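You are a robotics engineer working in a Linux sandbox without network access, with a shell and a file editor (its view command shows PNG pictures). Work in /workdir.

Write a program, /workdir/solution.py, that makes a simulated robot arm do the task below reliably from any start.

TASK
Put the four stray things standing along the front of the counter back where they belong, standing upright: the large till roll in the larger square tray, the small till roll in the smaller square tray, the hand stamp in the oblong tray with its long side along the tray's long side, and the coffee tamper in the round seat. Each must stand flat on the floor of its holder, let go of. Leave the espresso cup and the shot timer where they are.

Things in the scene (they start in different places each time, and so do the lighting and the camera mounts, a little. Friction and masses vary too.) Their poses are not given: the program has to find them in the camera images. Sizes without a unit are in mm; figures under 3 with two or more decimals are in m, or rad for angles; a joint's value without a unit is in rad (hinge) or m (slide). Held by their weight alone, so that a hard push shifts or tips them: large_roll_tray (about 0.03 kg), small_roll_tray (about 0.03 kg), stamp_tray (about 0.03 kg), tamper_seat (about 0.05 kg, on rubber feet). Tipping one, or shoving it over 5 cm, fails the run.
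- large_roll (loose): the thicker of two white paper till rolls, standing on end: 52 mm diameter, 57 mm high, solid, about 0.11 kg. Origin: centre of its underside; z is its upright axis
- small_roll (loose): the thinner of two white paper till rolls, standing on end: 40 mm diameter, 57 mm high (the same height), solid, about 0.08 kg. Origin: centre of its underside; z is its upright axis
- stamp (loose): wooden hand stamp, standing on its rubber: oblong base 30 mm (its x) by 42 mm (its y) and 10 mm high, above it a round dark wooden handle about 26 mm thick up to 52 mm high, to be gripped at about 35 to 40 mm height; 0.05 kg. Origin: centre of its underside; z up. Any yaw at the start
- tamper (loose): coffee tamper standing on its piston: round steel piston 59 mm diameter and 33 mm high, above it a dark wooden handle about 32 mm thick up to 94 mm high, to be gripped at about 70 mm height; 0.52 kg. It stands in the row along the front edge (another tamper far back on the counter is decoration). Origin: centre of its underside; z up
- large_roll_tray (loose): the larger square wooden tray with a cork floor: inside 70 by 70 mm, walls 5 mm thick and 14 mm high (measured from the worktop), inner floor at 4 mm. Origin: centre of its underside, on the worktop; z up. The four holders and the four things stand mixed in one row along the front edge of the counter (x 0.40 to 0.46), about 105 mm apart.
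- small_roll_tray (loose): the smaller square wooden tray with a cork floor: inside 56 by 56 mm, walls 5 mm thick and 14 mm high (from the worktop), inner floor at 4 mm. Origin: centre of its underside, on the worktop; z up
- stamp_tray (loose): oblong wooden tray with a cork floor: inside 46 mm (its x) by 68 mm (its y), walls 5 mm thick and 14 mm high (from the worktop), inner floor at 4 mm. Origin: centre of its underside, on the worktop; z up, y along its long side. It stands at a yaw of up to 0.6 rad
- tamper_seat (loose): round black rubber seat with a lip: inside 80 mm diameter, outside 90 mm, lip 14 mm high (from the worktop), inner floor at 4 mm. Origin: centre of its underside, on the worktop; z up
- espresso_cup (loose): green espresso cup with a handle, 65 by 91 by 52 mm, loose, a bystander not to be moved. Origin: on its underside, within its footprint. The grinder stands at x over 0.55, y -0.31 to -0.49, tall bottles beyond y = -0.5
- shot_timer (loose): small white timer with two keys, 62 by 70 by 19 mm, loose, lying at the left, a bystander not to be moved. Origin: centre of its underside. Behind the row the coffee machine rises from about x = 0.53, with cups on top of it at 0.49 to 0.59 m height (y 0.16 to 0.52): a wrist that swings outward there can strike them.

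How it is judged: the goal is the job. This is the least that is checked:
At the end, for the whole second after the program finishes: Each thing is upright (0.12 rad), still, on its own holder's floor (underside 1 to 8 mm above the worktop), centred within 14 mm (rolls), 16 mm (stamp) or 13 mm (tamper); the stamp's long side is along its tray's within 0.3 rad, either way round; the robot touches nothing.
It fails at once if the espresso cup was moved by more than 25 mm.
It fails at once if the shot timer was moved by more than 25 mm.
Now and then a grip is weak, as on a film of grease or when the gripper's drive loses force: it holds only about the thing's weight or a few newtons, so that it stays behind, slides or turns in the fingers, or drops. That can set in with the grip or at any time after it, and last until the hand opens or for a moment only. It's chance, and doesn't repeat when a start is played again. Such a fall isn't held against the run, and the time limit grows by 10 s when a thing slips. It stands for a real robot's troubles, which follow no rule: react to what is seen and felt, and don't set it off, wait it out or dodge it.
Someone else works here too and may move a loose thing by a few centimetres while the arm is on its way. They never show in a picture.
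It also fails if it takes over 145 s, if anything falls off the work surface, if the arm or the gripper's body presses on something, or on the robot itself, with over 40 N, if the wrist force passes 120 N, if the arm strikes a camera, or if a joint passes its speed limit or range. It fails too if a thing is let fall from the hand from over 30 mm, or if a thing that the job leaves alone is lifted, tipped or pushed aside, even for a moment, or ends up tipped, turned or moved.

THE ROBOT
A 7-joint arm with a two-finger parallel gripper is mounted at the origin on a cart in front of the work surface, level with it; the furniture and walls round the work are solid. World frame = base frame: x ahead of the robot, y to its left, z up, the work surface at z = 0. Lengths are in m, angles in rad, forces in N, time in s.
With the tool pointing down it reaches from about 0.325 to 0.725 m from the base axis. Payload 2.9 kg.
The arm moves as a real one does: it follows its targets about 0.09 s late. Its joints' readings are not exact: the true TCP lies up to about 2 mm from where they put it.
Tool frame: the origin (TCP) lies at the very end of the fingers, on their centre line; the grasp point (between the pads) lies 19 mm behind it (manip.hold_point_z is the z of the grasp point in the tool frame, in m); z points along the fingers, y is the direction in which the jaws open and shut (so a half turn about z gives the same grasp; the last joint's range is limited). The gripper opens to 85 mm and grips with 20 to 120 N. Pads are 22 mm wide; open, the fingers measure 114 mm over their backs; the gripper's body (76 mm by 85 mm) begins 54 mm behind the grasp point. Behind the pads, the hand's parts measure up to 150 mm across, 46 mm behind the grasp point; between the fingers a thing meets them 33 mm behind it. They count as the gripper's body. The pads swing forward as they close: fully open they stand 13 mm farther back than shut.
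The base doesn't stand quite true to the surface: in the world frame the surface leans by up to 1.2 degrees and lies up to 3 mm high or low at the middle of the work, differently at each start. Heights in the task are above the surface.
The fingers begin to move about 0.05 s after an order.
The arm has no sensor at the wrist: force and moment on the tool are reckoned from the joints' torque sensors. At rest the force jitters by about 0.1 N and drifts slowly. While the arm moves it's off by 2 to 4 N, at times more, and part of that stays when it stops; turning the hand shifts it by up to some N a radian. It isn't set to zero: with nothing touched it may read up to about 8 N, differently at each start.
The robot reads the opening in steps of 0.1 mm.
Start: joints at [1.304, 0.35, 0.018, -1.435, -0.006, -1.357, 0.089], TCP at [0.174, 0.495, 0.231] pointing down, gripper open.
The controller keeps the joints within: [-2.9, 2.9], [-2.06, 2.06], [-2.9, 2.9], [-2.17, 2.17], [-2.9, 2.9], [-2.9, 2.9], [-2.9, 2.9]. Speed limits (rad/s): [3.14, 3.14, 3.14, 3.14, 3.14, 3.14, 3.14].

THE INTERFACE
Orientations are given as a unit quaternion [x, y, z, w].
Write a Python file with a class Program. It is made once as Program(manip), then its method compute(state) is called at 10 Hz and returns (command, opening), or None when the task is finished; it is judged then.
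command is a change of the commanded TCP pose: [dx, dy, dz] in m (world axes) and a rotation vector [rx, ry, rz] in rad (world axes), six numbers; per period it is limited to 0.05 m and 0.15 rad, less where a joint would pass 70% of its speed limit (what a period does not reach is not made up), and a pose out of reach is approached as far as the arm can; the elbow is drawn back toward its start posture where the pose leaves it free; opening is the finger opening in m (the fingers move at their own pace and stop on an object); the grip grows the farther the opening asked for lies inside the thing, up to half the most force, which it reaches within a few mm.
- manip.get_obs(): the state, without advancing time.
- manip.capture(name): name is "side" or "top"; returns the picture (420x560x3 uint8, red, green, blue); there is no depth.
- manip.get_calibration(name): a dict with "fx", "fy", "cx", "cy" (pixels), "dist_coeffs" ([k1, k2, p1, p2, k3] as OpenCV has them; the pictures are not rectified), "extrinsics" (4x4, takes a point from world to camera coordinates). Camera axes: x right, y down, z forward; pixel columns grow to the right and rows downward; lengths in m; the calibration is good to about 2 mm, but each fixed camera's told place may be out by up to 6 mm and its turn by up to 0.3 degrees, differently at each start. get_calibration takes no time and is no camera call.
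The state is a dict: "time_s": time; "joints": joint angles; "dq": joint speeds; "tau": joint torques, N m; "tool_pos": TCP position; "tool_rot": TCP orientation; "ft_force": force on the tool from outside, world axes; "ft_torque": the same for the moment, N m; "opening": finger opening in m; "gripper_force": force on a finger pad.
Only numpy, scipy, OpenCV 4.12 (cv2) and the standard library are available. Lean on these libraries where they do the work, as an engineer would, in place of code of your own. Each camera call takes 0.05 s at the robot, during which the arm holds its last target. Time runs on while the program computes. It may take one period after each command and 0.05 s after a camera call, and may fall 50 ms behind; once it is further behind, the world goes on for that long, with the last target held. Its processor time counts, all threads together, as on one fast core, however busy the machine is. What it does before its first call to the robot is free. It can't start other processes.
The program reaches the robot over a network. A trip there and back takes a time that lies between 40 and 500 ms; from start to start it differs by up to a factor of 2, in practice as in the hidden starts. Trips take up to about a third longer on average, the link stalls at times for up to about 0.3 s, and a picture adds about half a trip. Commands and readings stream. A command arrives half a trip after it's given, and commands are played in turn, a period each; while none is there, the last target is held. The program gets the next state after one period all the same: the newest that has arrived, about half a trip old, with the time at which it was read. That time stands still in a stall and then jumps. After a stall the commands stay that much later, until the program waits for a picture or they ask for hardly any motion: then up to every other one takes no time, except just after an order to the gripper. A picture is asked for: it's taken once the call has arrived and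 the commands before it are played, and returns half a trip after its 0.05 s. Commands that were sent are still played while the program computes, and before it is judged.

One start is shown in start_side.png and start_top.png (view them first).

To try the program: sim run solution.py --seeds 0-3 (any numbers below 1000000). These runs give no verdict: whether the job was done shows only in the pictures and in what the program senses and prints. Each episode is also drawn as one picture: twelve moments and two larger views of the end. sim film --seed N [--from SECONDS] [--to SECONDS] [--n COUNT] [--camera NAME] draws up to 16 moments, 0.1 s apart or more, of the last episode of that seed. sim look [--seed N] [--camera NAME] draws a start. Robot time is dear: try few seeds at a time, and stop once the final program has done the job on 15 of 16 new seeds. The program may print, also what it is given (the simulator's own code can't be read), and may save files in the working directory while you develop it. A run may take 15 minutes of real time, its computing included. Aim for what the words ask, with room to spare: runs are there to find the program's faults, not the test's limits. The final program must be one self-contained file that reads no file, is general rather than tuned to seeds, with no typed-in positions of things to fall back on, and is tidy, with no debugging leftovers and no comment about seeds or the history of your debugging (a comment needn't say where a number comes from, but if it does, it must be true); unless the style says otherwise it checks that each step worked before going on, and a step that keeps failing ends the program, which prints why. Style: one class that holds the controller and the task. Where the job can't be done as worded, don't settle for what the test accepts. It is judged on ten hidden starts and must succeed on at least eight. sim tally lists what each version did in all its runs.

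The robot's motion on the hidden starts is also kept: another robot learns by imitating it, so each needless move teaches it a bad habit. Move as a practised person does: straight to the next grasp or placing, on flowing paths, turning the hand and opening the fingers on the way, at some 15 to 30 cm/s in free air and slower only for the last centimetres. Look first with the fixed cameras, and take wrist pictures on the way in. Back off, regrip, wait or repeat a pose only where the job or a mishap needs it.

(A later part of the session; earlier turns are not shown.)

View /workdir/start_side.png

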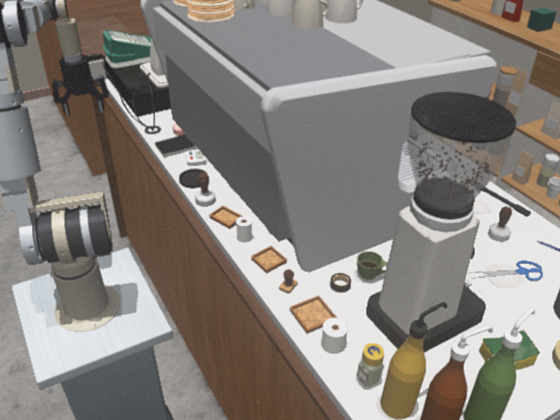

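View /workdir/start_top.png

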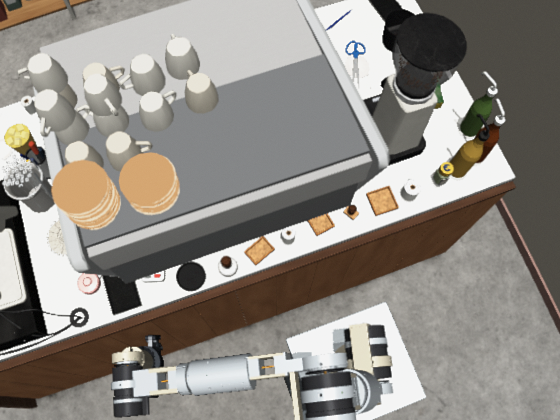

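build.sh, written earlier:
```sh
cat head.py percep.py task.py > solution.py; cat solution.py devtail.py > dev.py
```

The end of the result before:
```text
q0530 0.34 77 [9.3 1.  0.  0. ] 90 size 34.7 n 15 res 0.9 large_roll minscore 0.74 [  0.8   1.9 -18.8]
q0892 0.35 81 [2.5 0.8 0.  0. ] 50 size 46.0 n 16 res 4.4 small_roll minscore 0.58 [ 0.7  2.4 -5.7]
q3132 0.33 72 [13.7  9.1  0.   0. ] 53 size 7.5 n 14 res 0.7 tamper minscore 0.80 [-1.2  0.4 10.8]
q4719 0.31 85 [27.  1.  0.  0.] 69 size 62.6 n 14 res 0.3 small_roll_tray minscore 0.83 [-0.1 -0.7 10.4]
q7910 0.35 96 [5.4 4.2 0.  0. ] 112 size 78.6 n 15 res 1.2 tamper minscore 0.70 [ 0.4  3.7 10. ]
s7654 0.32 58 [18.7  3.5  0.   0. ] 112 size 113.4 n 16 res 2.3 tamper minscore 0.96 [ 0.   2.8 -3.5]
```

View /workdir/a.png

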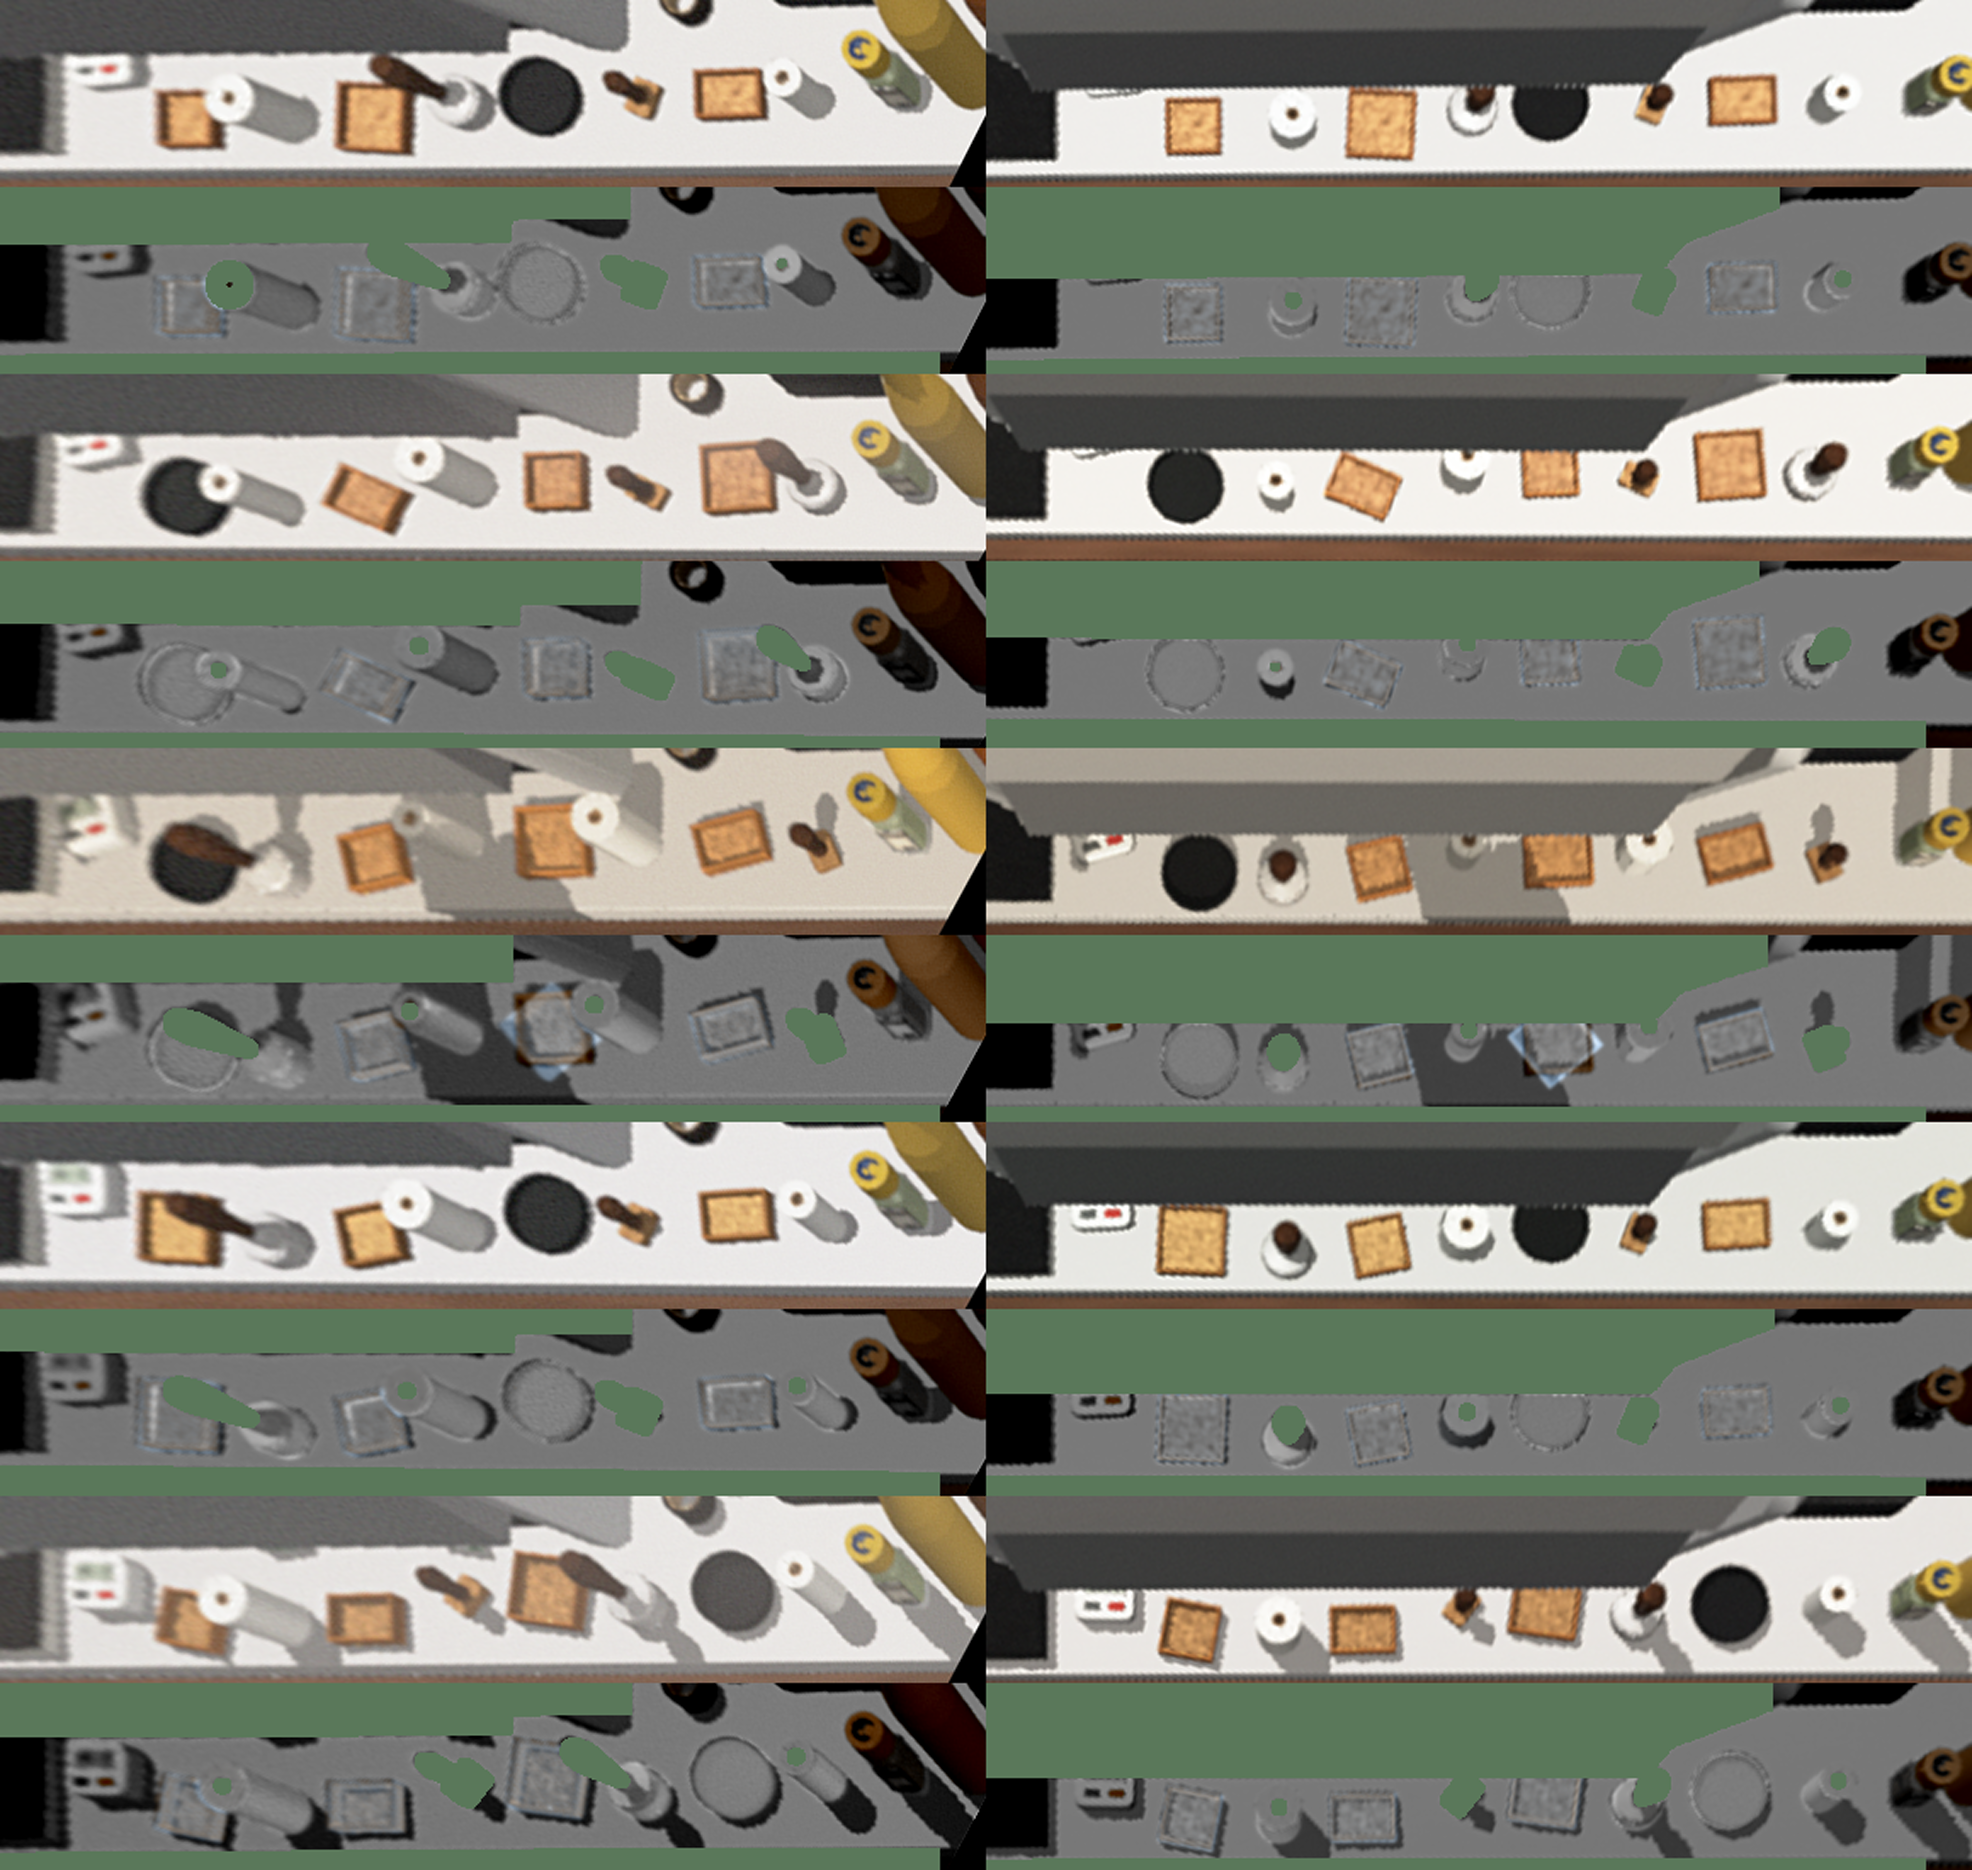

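```bash
cd /workdir && ls && cat build.sh && cat -n solution.py | sed -n 1,520p
```

```bash
cd /workdir && cat -n solution.py | sed -n 520,1000p
```

```bash
cd /workdir && cat devtail.py; echo ------; cat surv.py; echo -----; cat sv.py; echo ----; cat stats.py; echo ----; tail -40 rim.py; echo; tail -30 drop.py
```

```text
4563.png
5458.png
8754.png
a.png
b.png
build.sh
c.png
data
dev.py
devtail.py
drop.py
o1
o3
o5
off.py
pics
probe.py
probe2.py
prof
replay.py
rim.py
slips.py
solution.py
start_side.png
start_top.png
stats.py
surv.py
sv.py
sv2.py
t3.py
tri.py
tune.py
tune2.py
v.py
z.py
cat solution.py devtail.py > dev.py
     1	"""Puts two till rolls, a hand stamp and a coffee tamper back into their holders.
     2	
     3	Pictures are warped into plan views of the worktop and compared with drawings of the
     4	known shapes. One Kalman filter holds the places of all eight bodies together with the
     5	errors of both cameras and the lean of the worktop, so that grasping and placing also
     6	improve the calibration. The task is a generator that yields one command a period.
     7	"""
     8	from itertools import permutations
     9	from types import SimpleNamespace
    10	
    11	import cv2
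    12	import numpy as np
    13	from scipy import fft
    14	from scipy.ndimage import gaussian_filter1d, maximum_filter
    15	from scipy.optimize import linear_sum_assignment
    16	from scipy.spatial.transform import Rotation
    17	
    18	MM = 0.001
    19	PERIOD = 0.1
    20	FLOOR, WALL_TOP = 4 * MM, 14 * MM
    21	
    22	# Looks of the surfaces: (brightness relative to the worktop, redness).
    23	WORKTOP, RUBBER = (1.0, 0.0), (0.20, 0.0)
    24	CORK, RIM, WALL = (0.70, 0.48), (0.57, 0.50), (0.39, 0.42)
    25	KNOB, BEECH = (0.21, 0.30), (0.54, 0.46)
    26	PAPER_TOP, PAPER_SIDE, CORE = (1.03, 0.0), (0.67, 0.0), (0.35, 0.36)
    27	STEEL_TOP, STEEL_SIDE = (0.87, 0.0), (0.55, 0.0)
    28	
    29	# Plan view: rows run along x and columns along y.
    30	PIXEL = 2 * MM
    31	PLAN_ORIGIN, PLAN_SHAPE = np.array([0.30, -0.56]), (150, 580)
    32	ROW_LOW, ROW_HIGH = np.array([0.364, -0.448]), np.array([0.500, 0.432])
    33	BLUR = {"side": (1.4, 1.0), "top": (0.9, 0.9)}      # along y and x, in pixels
    34	SHADED_TONES, CLEAR_TONES = 0.1, 0.6     # weight of light tones with the arm over the row and beside it
    35	MISFIT = 0.7                # extra weight on pixels that a body covers but doesn't explain
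    36	MOVED = 9 * MM              # a body seen this far from its place has been moved
    37	LEANING = 0.13              # a thing with an edge on a holder's wall leans by more
    38	
    39	# Layout of the filter's state: two camera errors, the worktop's plane, then the bodies.
    40	CAMERA_ERROR = {"side": slice(0, 6), "top": slice(6, 12)}
    41	PLANE = slice(12, 15)
    42	WORK_MIDDLE = np.array([0.43, 0.0])
    43	
    44	# A hand pose is (x, y, z, yaw) with the fingers down; at yaw 0 the jaws shut along y.
    45	START_TCP = np.array([0.174, 0.495, 0.231])
    46	FAST, CARRY, NEAR, SLOW, CREEP = 0.30, 0.25, 0.08, 0.035, 0.012     # m/s
    47	ACCELERATION = 0.7
    48	TURN_RADIUS = 0.22          # metres of path that one radian of yaw counts for
    49	VIEW_YAW = 0.9              # at this yaw the side camera looks between the fingers
    50	INNER_REACH, MACHINE_FRONT, ROW_END = 0.36, 0.53, -0.455
    51	MAX_OPENING = 0.085
    52	CONTACT_FORCE, BUMP_FORCE, FIRM_GRIP = 5.0, 12.0, 18.0
    53	ATTEMPTS = 5
    54	
    55	
    56	def turn(yaw):
    57	    c, s = np.cos(yaw), np.sin(yaw)
    58	    return np.array([[c, -s, 0], [s, c, 0], [0, 0, 1]])
    59	
    60	
    61	def attitude(angles):
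    62	    """Rotation matrix of (lean towards x, lean towards y, yaw)."""
    63	    return cv2.Rodrigues(np.array([-angles[1], angles[0], 0.0]))[0] @ turn(angles[2])
    64	
    65	
    66	def lathe(*rings):
    67	    """Points on a solid of revolution, from (radius, height) pairs in mm."""
    68	    angles = np.linspace(0, 2 * np.pi, 24, endpoint=False)
    69	    return MM * np.array([(r * np.cos(a), r * np.sin(a), z) for r, z in rings for a in angles])
    70	
    71	
    72	def box(xs, ys, zs):
    73	    """Corners of a box, from its bounds in mm."""
    74	    return MM * np.array([(x, y, z) for x in xs for y in ys for z in zs], float)
    75	
    76	
    77	def tray_shape(width, length):
    78	    a, b = width / 2 + 1, length / 2 + 1
    79	    walls = [((-a - 3, -a), (-b - 3, b + 3)), ((a, a + 3), (-b - 3, b + 3)),
    80	             ((-a, a), (-b - 3, -b)), ((-a, a), (b, b + 3))]
    81	    return ([(box((-a, a), (-b, b), (4,)), CORK)]
    82	            + [(box(xs, ys, (2, 12.5)), WALL) for xs, ys in walls]
    83	            + [(box(xs, ys, (12.5,)), RIM) for xs, ys in walls])
    84	
    85	
    86	def roll_shape(radius):
    87	    return [(lathe((radius, 0), (radius, 57)), PAPER_SIDE),
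    88	            (lathe((radius, 57)), PAPER_TOP), (lathe((6, 57)), CORE)]
    89	
    90	
    91	def hand_outline(opening):
    92	    """Convex parts that generously cover the hand in a picture."""
    93	    half = opening / 2 / MM
    94	    parts = [box((-45, 45), (-48, 48), (68, 350))]
    95	    for side in (-1, 1):
    96	        parts.append(box((-14, 14), side * np.array([half - 3, half + 18]), (-2, 50)))
    97	        parts.append(np.vstack([box((-22, 22), side * np.array([half - 3, half + 22]), (36,)),
    98	                                box((-22, 22), (0, side * 78), (64, 115))]))
    99	    return parts
   100	
   101	
   102	def hand_tiers(opening):
   103	    """Boxes round fingers, knuckles and body: half sizes across and along the jaws, and bottom."""
   104	    return [(0.012, opening / 2 + 0.015, 0.0),
   105	            (0.020, max(opening / 2 + 0.033, 0.064), 0.042),
   106	            (0.043, 0.043, 0.072)]
   107	
   108	
   109	# shape: convex parts in drawing order; dark ones are slightly undersize, as they look in pictures.
   110	# yaws: those tried in a search. bulk: (radius, top) of cylinders round the body.
   111	# width and grip: thickness between the jaws and height of the fingertips. play: room in the holder.
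   112	SQUARE_YAWS = np.arange(-3, 3) * np.pi / 12
   113	BODIES = {
   114	    "large_roll_tray": dict(shape=tray_shape(70, 70), yaws=SQUARE_YAWS, bulk=[(0.050, WALL_TOP)]),
   115	    "small_roll_tray": dict(shape=tray_shape(56, 56), yaws=SQUARE_YAWS, bulk=[(0.042, WALL_TOP)]),
   116	    "stamp_tray": dict(shape=tray_shape(46, 68), yaws=np.arange(-3, 4) * np.pi / 12,
   117	                       bulk=[(0.044, WALL_TOP)]),
   118	    "tamper_seat": dict(shape=[(lathe((43.5, 1.5), (43.5, 13)), RUBBER)], yaws=[0.0],
   119	                        bulk=[(0.045, WALL_TOP)]),
   120	    "large_roll": dict(shape=roll_shape(26), yaws=[0.0], bulk=[(0.026, 0.057)],
   121	                       home="large_roll_tray", width=0.051, grip=0.020, play=0.009),
   122	    "small_roll": dict(shape=roll_shape(20), yaws=[0.0], bulk=[(0.020, 0.057)],
   123	                       home="small_roll_tray", width=0.039, grip=0.020, play=0.008),
   124	    "stamp": dict(shape=[(box((-13.6, 13.6), (-19.5, 19.5), (1, 10)), WALL),
   125	                         (box((-13.6, 13.6), (-19.5, 19.5), (10,)), BEECH),
   126	                         (lathe((9, 10), (11.3, 42), (8.5, 48), (5, 51.5)), KNOB)],
   127	                  yaws=np.arange(-4, 4) * np.pi / 8, bulk=[(0.026, 0.010), (0.013, 0.052)],
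   128	                  home="stamp_tray", width=0.024, grip=0.019, play=0.011),
   129	    "tamper": dict(shape=[(lathe((29, 0), (29, 17.5)), STEEL_SIDE),
   130	                          (lathe((27, 17.5), (22.5, 26), (10, 33)), STEEL_TOP),
   131	                          (lathe((7, 33), (14.8, 77), (13, 88), (7, 92.5)), KNOB)],
   132	                   yaws=[0.0], bulk=[(0.030, 0.033), (0.016, 0.094)],
   133	                   home="tamper_seat", width=0.030, grip=0.053, play=0.0105),
   134	}
   135	HOLDERS = ("large_roll_tray", "small_roll_tray", "stamp_tray", "tamper_seat")
   136	ROLLS = ("large_roll", "small_roll")
   137	# What both rolls show in any light: the brown core in the white top.
   138	ROLL_TOP = SimpleNamespace(name="roll_top", home=True, yaws=[0.0],
   139	                           shape=[(lathe((17, 57)), PAPER_TOP), (lathe((6, 57)), CORE)])
   140	
   141	
   142	class Program:
   143	    def __init__(self, manip):
   144	        self.manip = manip
   145	        self.bodies = {
   146	            name: SimpleNamespace(**{"home": None, **spec}, name=name, height=spec["bulk"][-1][1],
   147	                                  index=slice(15 + 3 * i, 18 + 3 * i), angles=np.zeros(3),
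   148	                                  touched=False, shaken=False, lost=False, tries=0)
   149	            for i, (name, spec) in enumerate(BODIES.items())}
   150	        self.things = [body for body in self.bodies.values() if body.home]
   151	        for thing in self.things:
   152	            thing.home = self.bodies[thing.home]
   153	        camera_spread = [3.5 * MM] * 3 + [0.0025] * 3
   154	        self.mean = np.zeros(15 + 3 * len(self.bodies))
   155	        self.cov = np.diag(np.square(2 * camera_spread + [2 * MM, 0.012, 0.012]
   156	                                     + [0.05] * 3 * len(self.bodies)))
   157	        self.cameras = {name: self.make_camera(name) for name in CAMERA_ERROR}
   158	        self.state = None
   159	        self.pose = None            # the commanded hand pose
   160	        self.opening = MAX_OPENING
   161	        self.held = None
   162	        self.held_at = None         # the hand pose for which the held thing's estimate stands
   163	        self.felt_at = None         # where the hand last felt something between its pads
   164	        self.weakest = np.inf       # the least pad force since the thing was lifted
   165	        self.steps = self.run()
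   166	
   167	    def compute(self, state):
   168	        self.state = state
   169	        self.weakest = min(self.weakest, state["gripper_force"])
   170	        if state["gripper_force"] > 0.1:
   171	            self.felt_at = np.array(state["tool_pos"])
   172	        try:
   173	            return next(self.steps, None)
   174	        except RuntimeError as reason:
   175	            print(f"Stopped: {reason}.")
   176	            return None
   177	
   178	    # ---- Estimation ----
   179	
   180	    def position(self, body):
   181	        return self.mean[body.index].copy()
   182	
   183	    def update(self, jacobian, innovation, noise):
   184	        gain = np.linalg.solve(jacobian @ self.cov @ jacobian.T + noise, jacobian @ self.cov).T
   185	        self.mean += gain @ innovation
   186	        self.cov -= gain @ jacobian @ self.cov
   187	        self.cov = (self.cov + self.cov.T) / 2
   188	
   189	    def transform(self, body, matrix, shift, spread):
   190	        """Move the body's estimate by an affine map that is known to within the spread."""
   191	        transition = np.eye(len(self.mean))
   192	        transition[body.index, body.index] = matrix
   193	        self.mean = transition @ self.mean
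   194	        self.mean[body.index] += shift
   195	        self.cov = transition @ self.cov @ transition.T
   196	        self.cov[body.index, body.index] += np.eye(3) * np.square(spread)
   197	
   198	    def rest(self, body, level, spread=0.5 * MM):
   199	        """Use the knowledge that the body stands this high above the worktop."""
   200	        jacobian = np.zeros((1, len(self.mean)))
   201	        jacobian[0, body.index.start + 2] = 1
   202	        jacobian[0, PLANE] = -np.r_[1.0, self.position(body)[:2] - WORK_MIDDLE]
   203	        self.update(jacobian, level - jacobian @ self.mean, [[spread ** 2]])
   204	
   205	    def restart(self, body, point, level):
   206	        """Drop all that is known of the body's place but that it stands near the point."""
   207	        self.transform(body, np.zeros((3, 3)), point, 0.05)
   208	        self.rest(body, level)
   209	
   210	    def disturb(self, point):
   211	        """Note that whatever stands near the point may have been pushed a little."""
   212	        for body in self.bodies.values():
   213	            if body is not self.held and np.linalg.norm(self.position(body)[:2] - point[:2]) < 0.08:
   214	                self.transform(body, np.eye(3), 0.0, (6 * MM, 6 * MM, 0.0))
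   215	                body.touched = body.shaken = True
   216	
   217	    def height_doubt(self, thing):
   218	        """Twice the standard deviation of the thing's height over its holder."""
   219	        pair = [thing.index.start + 2, thing.home.index.start + 2]
   220	        return 2 * np.sqrt([1, -1] @ self.cov[np.ix_(pair, pair)] @ [1, -1])
   221	
   222	    def carry_along(self, pose):
   223	        """Bring the held thing's estimate up to the hand's pose."""
   224	        angle = pose[3] - self.held_at[3]
   225	        self.transform(self.held, turn(angle), pose[:3] - turn(angle) @ self.held_at[:3], 0.6 * MM)
   226	        self.held.angles[2] += angle
   227	        self.held_at = pose.copy()
   228	
   229	    def error_terms(self, camera, point):
   230	        """How a camera's shift and turn move a point in its eyes."""
   231	        return np.hstack([np.eye(3), np.cross(np.eye(3), point - camera.centre).T])
   232	
   233	    def apparent(self, camera, point):
   234	        return point + self.error_terms(camera, point) @ self.mean[CAMERA_ERROR[camera.name]]
   235	
   236	    def fuse(self, camera, body, sighting, spread):
   237	        """Use a sighting, which fixes the body only across the camera's line of sight."""
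   238	        point = self.position(body)
   239	        ray = point + (0, 0, body.height / 2) - camera.centre
   240	        across = np.c_[np.eye(2), -ray[:2] / ray[2]]
   241	        jacobian = np.zeros((2, len(self.mean)))
   242	        jacobian[:, body.index] = across
   243	        jacobian[:, CAMERA_ERROR[camera.name]] = across @ self.error_terms(camera, point)
   244	        self.update(jacobian, across @ (sighting.point - self.apparent(camera, point)),
   245	                    sighting.noise + np.eye(2) * spread ** 2)
   246	
   247	    # ---- Pictures and drawings ----
   248	
   249	    def make_camera(self, name):
   250	        told = self.manip.get_calibration(name)
   251	        extrinsics = np.asarray(told["extrinsics"])
   252	        rotation, shift = extrinsics[:3, :3], extrinsics[:3, 3]
   253	        intrinsics = np.array([[told["fx"], 0, told["cx"]], [0, told["fy"], told["cy"]], [0, 0, 1]])
   254	        plan_to_ray = np.c_[rotation[:, 1] * PIXEL, rotation[:, 0] * PIXEL,
   255	                            rotation[:, :2] @ PLAN_ORIGIN + shift]
   256	        maps = cv2.initUndistortRectifyMap(intrinsics, np.asarray(told["dist_coeffs"], float), None,
   257	                                           np.linalg.inv(plan_to_ray), PLAN_SHAPE[::-1], cv2.CV_32FC1)
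   258	        return SimpleNamespace(name=name, centre=-rotation.T @ shift, maps=maps, light_tones=1.0,
   259	                               gamma=None, looks={}, image=None, open_worktop=None, weight=None)
   260	
   261	    def tone(self, camera, brightness):
   262	        """Brightness with the light tones, in which shadows show, pressed together."""
< truncated lines 299-339 >
...or part, _ in body.shape]) @ attitude(angles).T + point
   304	        pixels = self.to_plan(camera, points)
   305	        corner = np.floor(pixels.min(axis=0)).astype(int) - border
   306	        return corner, np.ceil(pixels.max(axis=0)).astype(int) + border + 1 - corner
   307	
   308	    def crop(self, image, window, origin=(0, 0)):
   309	        """A window of an image whose own corner lies at the origin, zero where the image ends."""
   310	        corner, size = window[0] - origin, window[1]
   311	        shift = np.float32([[1, 0, -corner[1]], [0, 1, -corner[0]]])
   312	        return cv2.warpAffine(image, shift, (int(size[1]), int(size[0])), flags=cv2.INTER_NEAREST)
   313	
   314	    def draw(self, camera, body, point, angles, window):
   315	        """Tone, redness and cover of a body, as blurred as in the camera."""
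   316	        fine = 3
   317	        corner, size = window
   318	        canvas = np.zeros((*(size * fine), 3), np.float32)
   319	        rotation = attitude(angles).T
   320	        for part, look in body.shape:
   321	            brightness, redness = camera.looks.get((body.name, look), look)
   322	            pixels = (self.to_plan(camera, part @ rotation + point) - corner + 0.5) * fine - 0.5
   323	            outline = cv2.convexHull(np.rint(pixels[:, ::-1] * 16).astype(np.int32))
   324	            cv2.fillConvexPoly(canvas, outline, (self.tone(camera, brightness), redness, 1.0), shift=4)
   325	        sprite = cv2.resize(canvas, (int(size[1]), int(size[0])), interpolation=cv2.INTER_AREA)
   326	        return cv2.GaussianBlur(sprite, (7, 7), BLUR[camera.name][0], sigmaY=BLUR[camera.name][1])
   327	
   328	    def draw_scene(self, camera, places):
   329	        """Layers for bodies at apparent places: the holders, then the things from far to near."""
   330	        layers = []
   331	        for name in sorted(places, key=lambda n: (n not in HOLDERS,
   332	                                                  -np.linalg.norm(places[n].point - camera.centre))):
   333	            body, point, angles = self.bodies[name], places[name].point, places[name].angles
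   334	            window = self.window(camera, body, point, angles, 3)
   335	            layers.append((body, window[0], self.draw(camera, body, point, angles, window)))
   336	        return layers
   337	
   338	    def surroundings(self, camera, body, layers, window):
   339	        """In a window: the picture, what lies behind the body, and the weight of each pixel."""
   340	        behind = np.full((*window[1], 2), (self.tone(camera, WORKTOP[0]), WORKTOP[1]), np.float32)
   341	        weight = self.crop(camera.weight, window)
   342	        in_front = False
   343	        for other, corner, sprite in layers:
   344	            if other is body:
   345	                in_front = True
   346	            elif (corner < window[0] + window[1]).all() and (corner + sprite.shape[:2] > window[0]).all():
   347	                sprite = self.crop(sprite, window, corner)
   348	                if in_front:
   349	                    weight *= np.clip(1 - 3 * sprite[..., 2], 0, 1)
   350	                else:
   351	                    behind = sprite[..., :2] + (1 - sprite[..., 2:]) * behind
   352	                if other.home:      # the fringe of a knob or core could pass for a roll's core
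   353	                    weight *= cv2.dilate(sprite[..., 1], np.ones((3, 3), np.uint8)) < 0.06
   354	        image = self.crop(camera.image, window)
   355	        image[..., 0] = self.tone(camera, image[..., 0])
   356	        return image, behind, weight
   357	
   358	    # ---- Finding bodies ----
   359	
   360	    def scan(self, camera, body, layers, low, high, height):
   361	        """On a 4 mm grid: the fall in squared error with the body drawn there, and its best yaw.
   362	
   363	        The error is expanded into products of picture and drawing, so that it is a correlation.
   364	        """
   365	        cells = np.rint((high - low) / (2 * PIXEL)).astype(int) + 1
   366	        gains = np.empty((len(body.yaws), *cells), np.float32)
   367	        for columns in np.array_split(np.arange(cells[1]), 1 + cells[1] // (34 if body.home else 80)):
   368	            count = np.array([cells[0], len(columns)])
   369	            middle = count // 2
   370	            point = np.r_[low + (middle + (0, columns[0])) * 2 * PIXEL, height]
   371	            corner, size = self.window(camera, body, point, (0, 0, 0), 3 if len(body.yaws) == 1 else 9)
   372	            area = corner - 2 * middle, size + 2 * (count - 1)
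   373	            image, behind, weight = (a[::2, ::2] for a in self.surroundings(camera, body, layers, area))
   374	            extra = image - behind
   375	            terms = np.dstack([2 * extra, 2 * (behind + MISFIT * image), -2 * (extra * behind).sum(axis=2),
   376	                               -(behind ** 2 + MISFIT * image ** 2).sum(axis=2),
   377	                               np.full_like(weight, -1 - MISFIT)]) * weight[..., None]
   378	            padded = [fft.next_fast_len(n, real=True) for n in weight.shape]
   379	            spectrum = fft.rfft2(terms.transpose(2, 0, 1), padded)
   380	            for gain, yaw in zip(gains, body.yaws):
   381	                sprite = self.draw(camera, body, point, (0, 0, yaw), (corner, size))[::2, ::2]
   382	                look, cover = sprite[..., :2], sprite[..., 2:]
   383	                factors = np.dstack([look, cover * look, cover, cover ** 2, (look ** 2).sum(axis=2)])
   384	                product = spectrum * fft.rfft2(factors.transpose(2, 0, 1), padded).conj()
   385	                gain[:, columns] = fft.irfft2(product.sum(axis=0), padded)[:count[0], :count[1]]
   386	        return gains.max(axis=0), np.asarray(body.yaws)[gains.argmax(axis=0)]
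   387	
   388	    def fit(self, camera, body, layers, point, angles, stiffness=0.05, lean=False):
   389	        """Refine a body's apparent place and angles by robust least squares on the pixels.
   390	
   391	        In the sighting, match is near 1 for a good fit and share is the part of the body in view.
   392	        Score is their product, without credit for being darker than drawn, as a shadow may be.
   393	        """
   394	        window = self.window(camera, body, point, angles, 9 if lean else 7)
   395	        image, behind, weight = self.surroundings(camera, body, layers, window)
   396	        free = np.eye(3)[[lean, lean, len(body.yaws) > 1]] * 0.1
   397	        prior = np.r_[0.01, 0.01, [stiffness] * len(free), 5, 5, 5]
   398	        values, gains = np.zeros(len(prior)), []    # shift in pixels, free angles, three tints
   399	
   400	        def added(sprite):
   401	            return sprite[..., :2] - sprite[..., 2:] * behind
   402	
   403	        def place():
   404	            return point + np.r_[values[:2] * PIXEL, 0], angles + values[2:-3] @ free
   405	
   406	        for _ in range(10):
   407	            at, turned = place()
   408	            sprite = self.draw(camera, body, at, turned, window)
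   409	            drawn = added(sprite)
   410	            misfit = image - behind - drawn
   411	            gains.append((weight[..., None] * ((image - behind) ** 2
   412	                                               - (1 + MISFIT * sprite[..., 2:] ** 2) * misfit ** 2)).sum())
   413	            terms = np.stack([*(-added(slope) for slope in np.gradient(sprite, axis=(0, 1))),
   414	                              *(added(self.draw(camera, body, at, turned + a, window)) - drawn for a in free),
   415	                              sprite[..., :2] * (1, 0), sprite[..., :2] * (0, 1),
   416	                              (1 - sprite[..., 2:]) * behind], axis=-1)
   417	            residual = misfit - terms[..., -3:] @ values[-3:]
   418	            trust = np.repeat(weight / (1 + (residual ** 2).sum(axis=2) / 0.12 ** 2), 2)
   419	            terms = terms.reshape(-1, len(prior))
   420	            normal = (terms.T * trust) @ terms + np.diag(prior)
   421	            step = np.linalg.solve(normal, terms.T @ (trust * residual.ravel()) - prior * values)
   422	            step[:-3] = np.clip(1.3 * step[:-3], -1.5, 1.5)
   423	            values += step
   424	            if np.abs(step[:-3]).max() < 0.08:
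   425	                break
   426	        contrast = (drawn ** 2).sum(axis=2)
   427	        seen = (weight * contrast).sum() + 1e-6
   428	        match, share = gains[-1] / seen, seen / (contrast.sum() + 1e-6)
   429	        at, turned = place()
   430	        return SimpleNamespace(point=at, angles=turned, gain=gains[-1], first_gain=gains[0],
   431	                               match=match, share=share, score=min(match, 1.0) * share,
   432	                               noise=np.linalg.inv(normal)[:2, :2] * (0.4 * PIXEL) ** 2)
   433	
   434	    def search(self, camera, body, layers, point, reach, candidates=1):
   435	        """The best sighting of the body within reach of an apparent place."""
   436	        low, high = np.maximum(point[:2] - reach, ROW_LOW), np.minimum(point[:2] + reach, ROW_HIGH)
   437	        gains, yaws = self.scan(camera, body, layers, low, np.maximum(low, high), point[2])
   438	        peaks = np.argwhere(gains == maximum_filter(gains, 7))
   439	        peaks = peaks[np.argsort(-gains[tuple(peaks.T)])[:candidates]]
   440	        sightings = [self.fit(camera, body, layers, np.r_[low + peak * 2 * PIXEL, point[2]],
   441	                              np.array([0, 0, yaws[tuple(peak)]])) for peak in peaks]
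   442	        return max(sightings, key=lambda sighting: sighting.score)
   443	
   444	    def assign(self, bodies, places):
   445	        """Points at which the bodies best explain what the placed ones leave unexplained."""
   446	        gains = 0
   447	        for camera in self.cameras.values():
   448	            layers = self.draw_scene(camera, places[camera.name])
   449	            scans = [self.scan(camera, body, layers, ROW_LOW, ROW_HIGH, 0.0)[0] for body in bodies]
   450	            gains = gains + maximum_filter(scans, (1, 3, 3))
   451	        grid = np.indices(gains.shape[1:]).reshape(2, -1).T * 2 * PIXEL + ROW_LOW
   452	        best = gains.max(axis=0)
   453	        unclaimed = np.where(best == maximum_filter(best, 13), best, -1e6).ravel()
   454	        gains = gains.reshape(len(bodies), -1)
   455	        for place in places["side"].values():
   456	            unclaimed[np.linalg.norm(grid - place.point[:2], axis=1) < 0.06] = -np.inf
   457	        spots = []
   458	        for _ in range(len(bodies) + 2):
   459	            distance = np.linalg.norm(grid - grid[unclaimed.argmax()], axis=1)
   460	            spots.append(distance < 0.02)
   461	            unclaimed[distance < 0.075] = -np.inf
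   462	        table = [[gain[spot].max() for spot in spots] for gain in gains]
   463	        return [np.r_[grid[spots[j]][gains[i, spots[j]].argmax()], 0.0]
   464	                for i, j in zip(*linear_sum_assignment(table, maximize=True))]
   465	
   466	    def learn_looks(self, camera, body, layers, place):
   467	        """Take the looks of the body's surfaces in this light from the picture; returns how well they fit."""
   468	        window = self.window(camera, body, place.point, place.angles, 3)
   469	        image, behind, weight = self.surroundings(camera, body, layers, window)
   470	        looks = list({look: None for _, look in body.shape})
   471	        marked = (SimpleNamespace(name=None, shape=[(part, (0.0, float(own == look))) for part, own in body.shape])
   472	                  for look in looks)
   473	        covers = np.dstack([self.draw(camera, one, place.point, place.angles, window)[..., 1] for one in marked])
   474	        # The last term is the background, which may lie in shadow.
   475	        backdrop = (1 - covers.sum(axis=2, keepdims=True)) * behind
   476	        learnt, gain = [], 0.0
   477	        for channel, usual in enumerate(np.transpose([*looks, (1.0, 1.0)])):
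   478	            terms = np.dstack([covers, backdrop[..., channel]]).reshape(-1, len(usual))
   479	            seen, empty, w = image[..., channel].ravel(), behind[..., channel].ravel(), weight.ravel()
   480	            values = np.linalg.solve((terms.T * w) @ terms + 5 * np.eye(len(usual)), terms.T @ (w * seen) + 5 * usual)
   481	            gain += w @ ((seen - values[-1] * empty) ** 2 - (seen - terms @ values) ** 2)
   482	            learnt.append(values)
   483	        camera.looks.update({(body.name, look): new for look, new in zip(looks, zip(*learnt))})
   484	        return gain
   485	
   486	    def rough_places(self):
   487	        """For each camera, where the bodies appear: first the holders, then the things in front of them."""
   488	        places = {name: {} for name in self.cameras}
   489	        for names in (HOLDERS, ROLLS, ("stamp", "tamper")):
   490	            bodies = [ROLL_TOP if names is ROLLS else self.bodies[name] for name in names]
   491	            points = self.assign(bodies, places)
   492	            scenes = [(camera, self.draw_scene(camera, places[camera.name])) for camera in self.cameras.values()]
   493	            found = [[self.search(camera, body, layers, point, 0.016) for camera, layers in scenes]
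   494	                     for body, point in zip(bodies, points)]
   495	            if names is ROLLS:
   496	                names = max(permutations(ROLLS), key=lambda order: sum(
   497	                    self.learn_looks(camera, self.bodies[name], layers, sighting)
   498	                    for name, pair in zip(order, found) for (camera, layers), sighting in zip(scenes, pair)))
   499	            for name, pair in zip(names, found):
   500	                if max(sighting.score for sighting in pair) < 0.15:
   501	                    raise RuntimeError(f"neither camera shows the {name}")
   502	                for (camera, _), sighting in zip(scenes, pair):
   503	                    places[camera.name][name] = sighting
   504	        return places
   505	
   506	    def survey(self):
   507	        """Find all eight bodies with both cameras."""
   508	        for camera in self.cameras.values():
   509	            self.photograph(camera)
   510	        places = self.rough_places()
   511	        for name, body in self.bodies.items():
   512	            clearest = max((seen[name] for seen in places.values()), key=lambda sighting: sighting.score)
   513	            self.restart(body, clearest.point, 0.0)
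   514	            body.angles = clearest.angles
   515	        for camera in self.cameras.values():
   516	            for name, rough in places[camera.name].items():
   517	                layers = self.draw_scene(camera, places[camera.name])
   518	                self.learn_looks(camera, self.bodies[name], layers, rough)
   519	            for name, rough in places[camera.name].items():
   520	                if rough.share > 0.4 and rough.match > -0.5:
```

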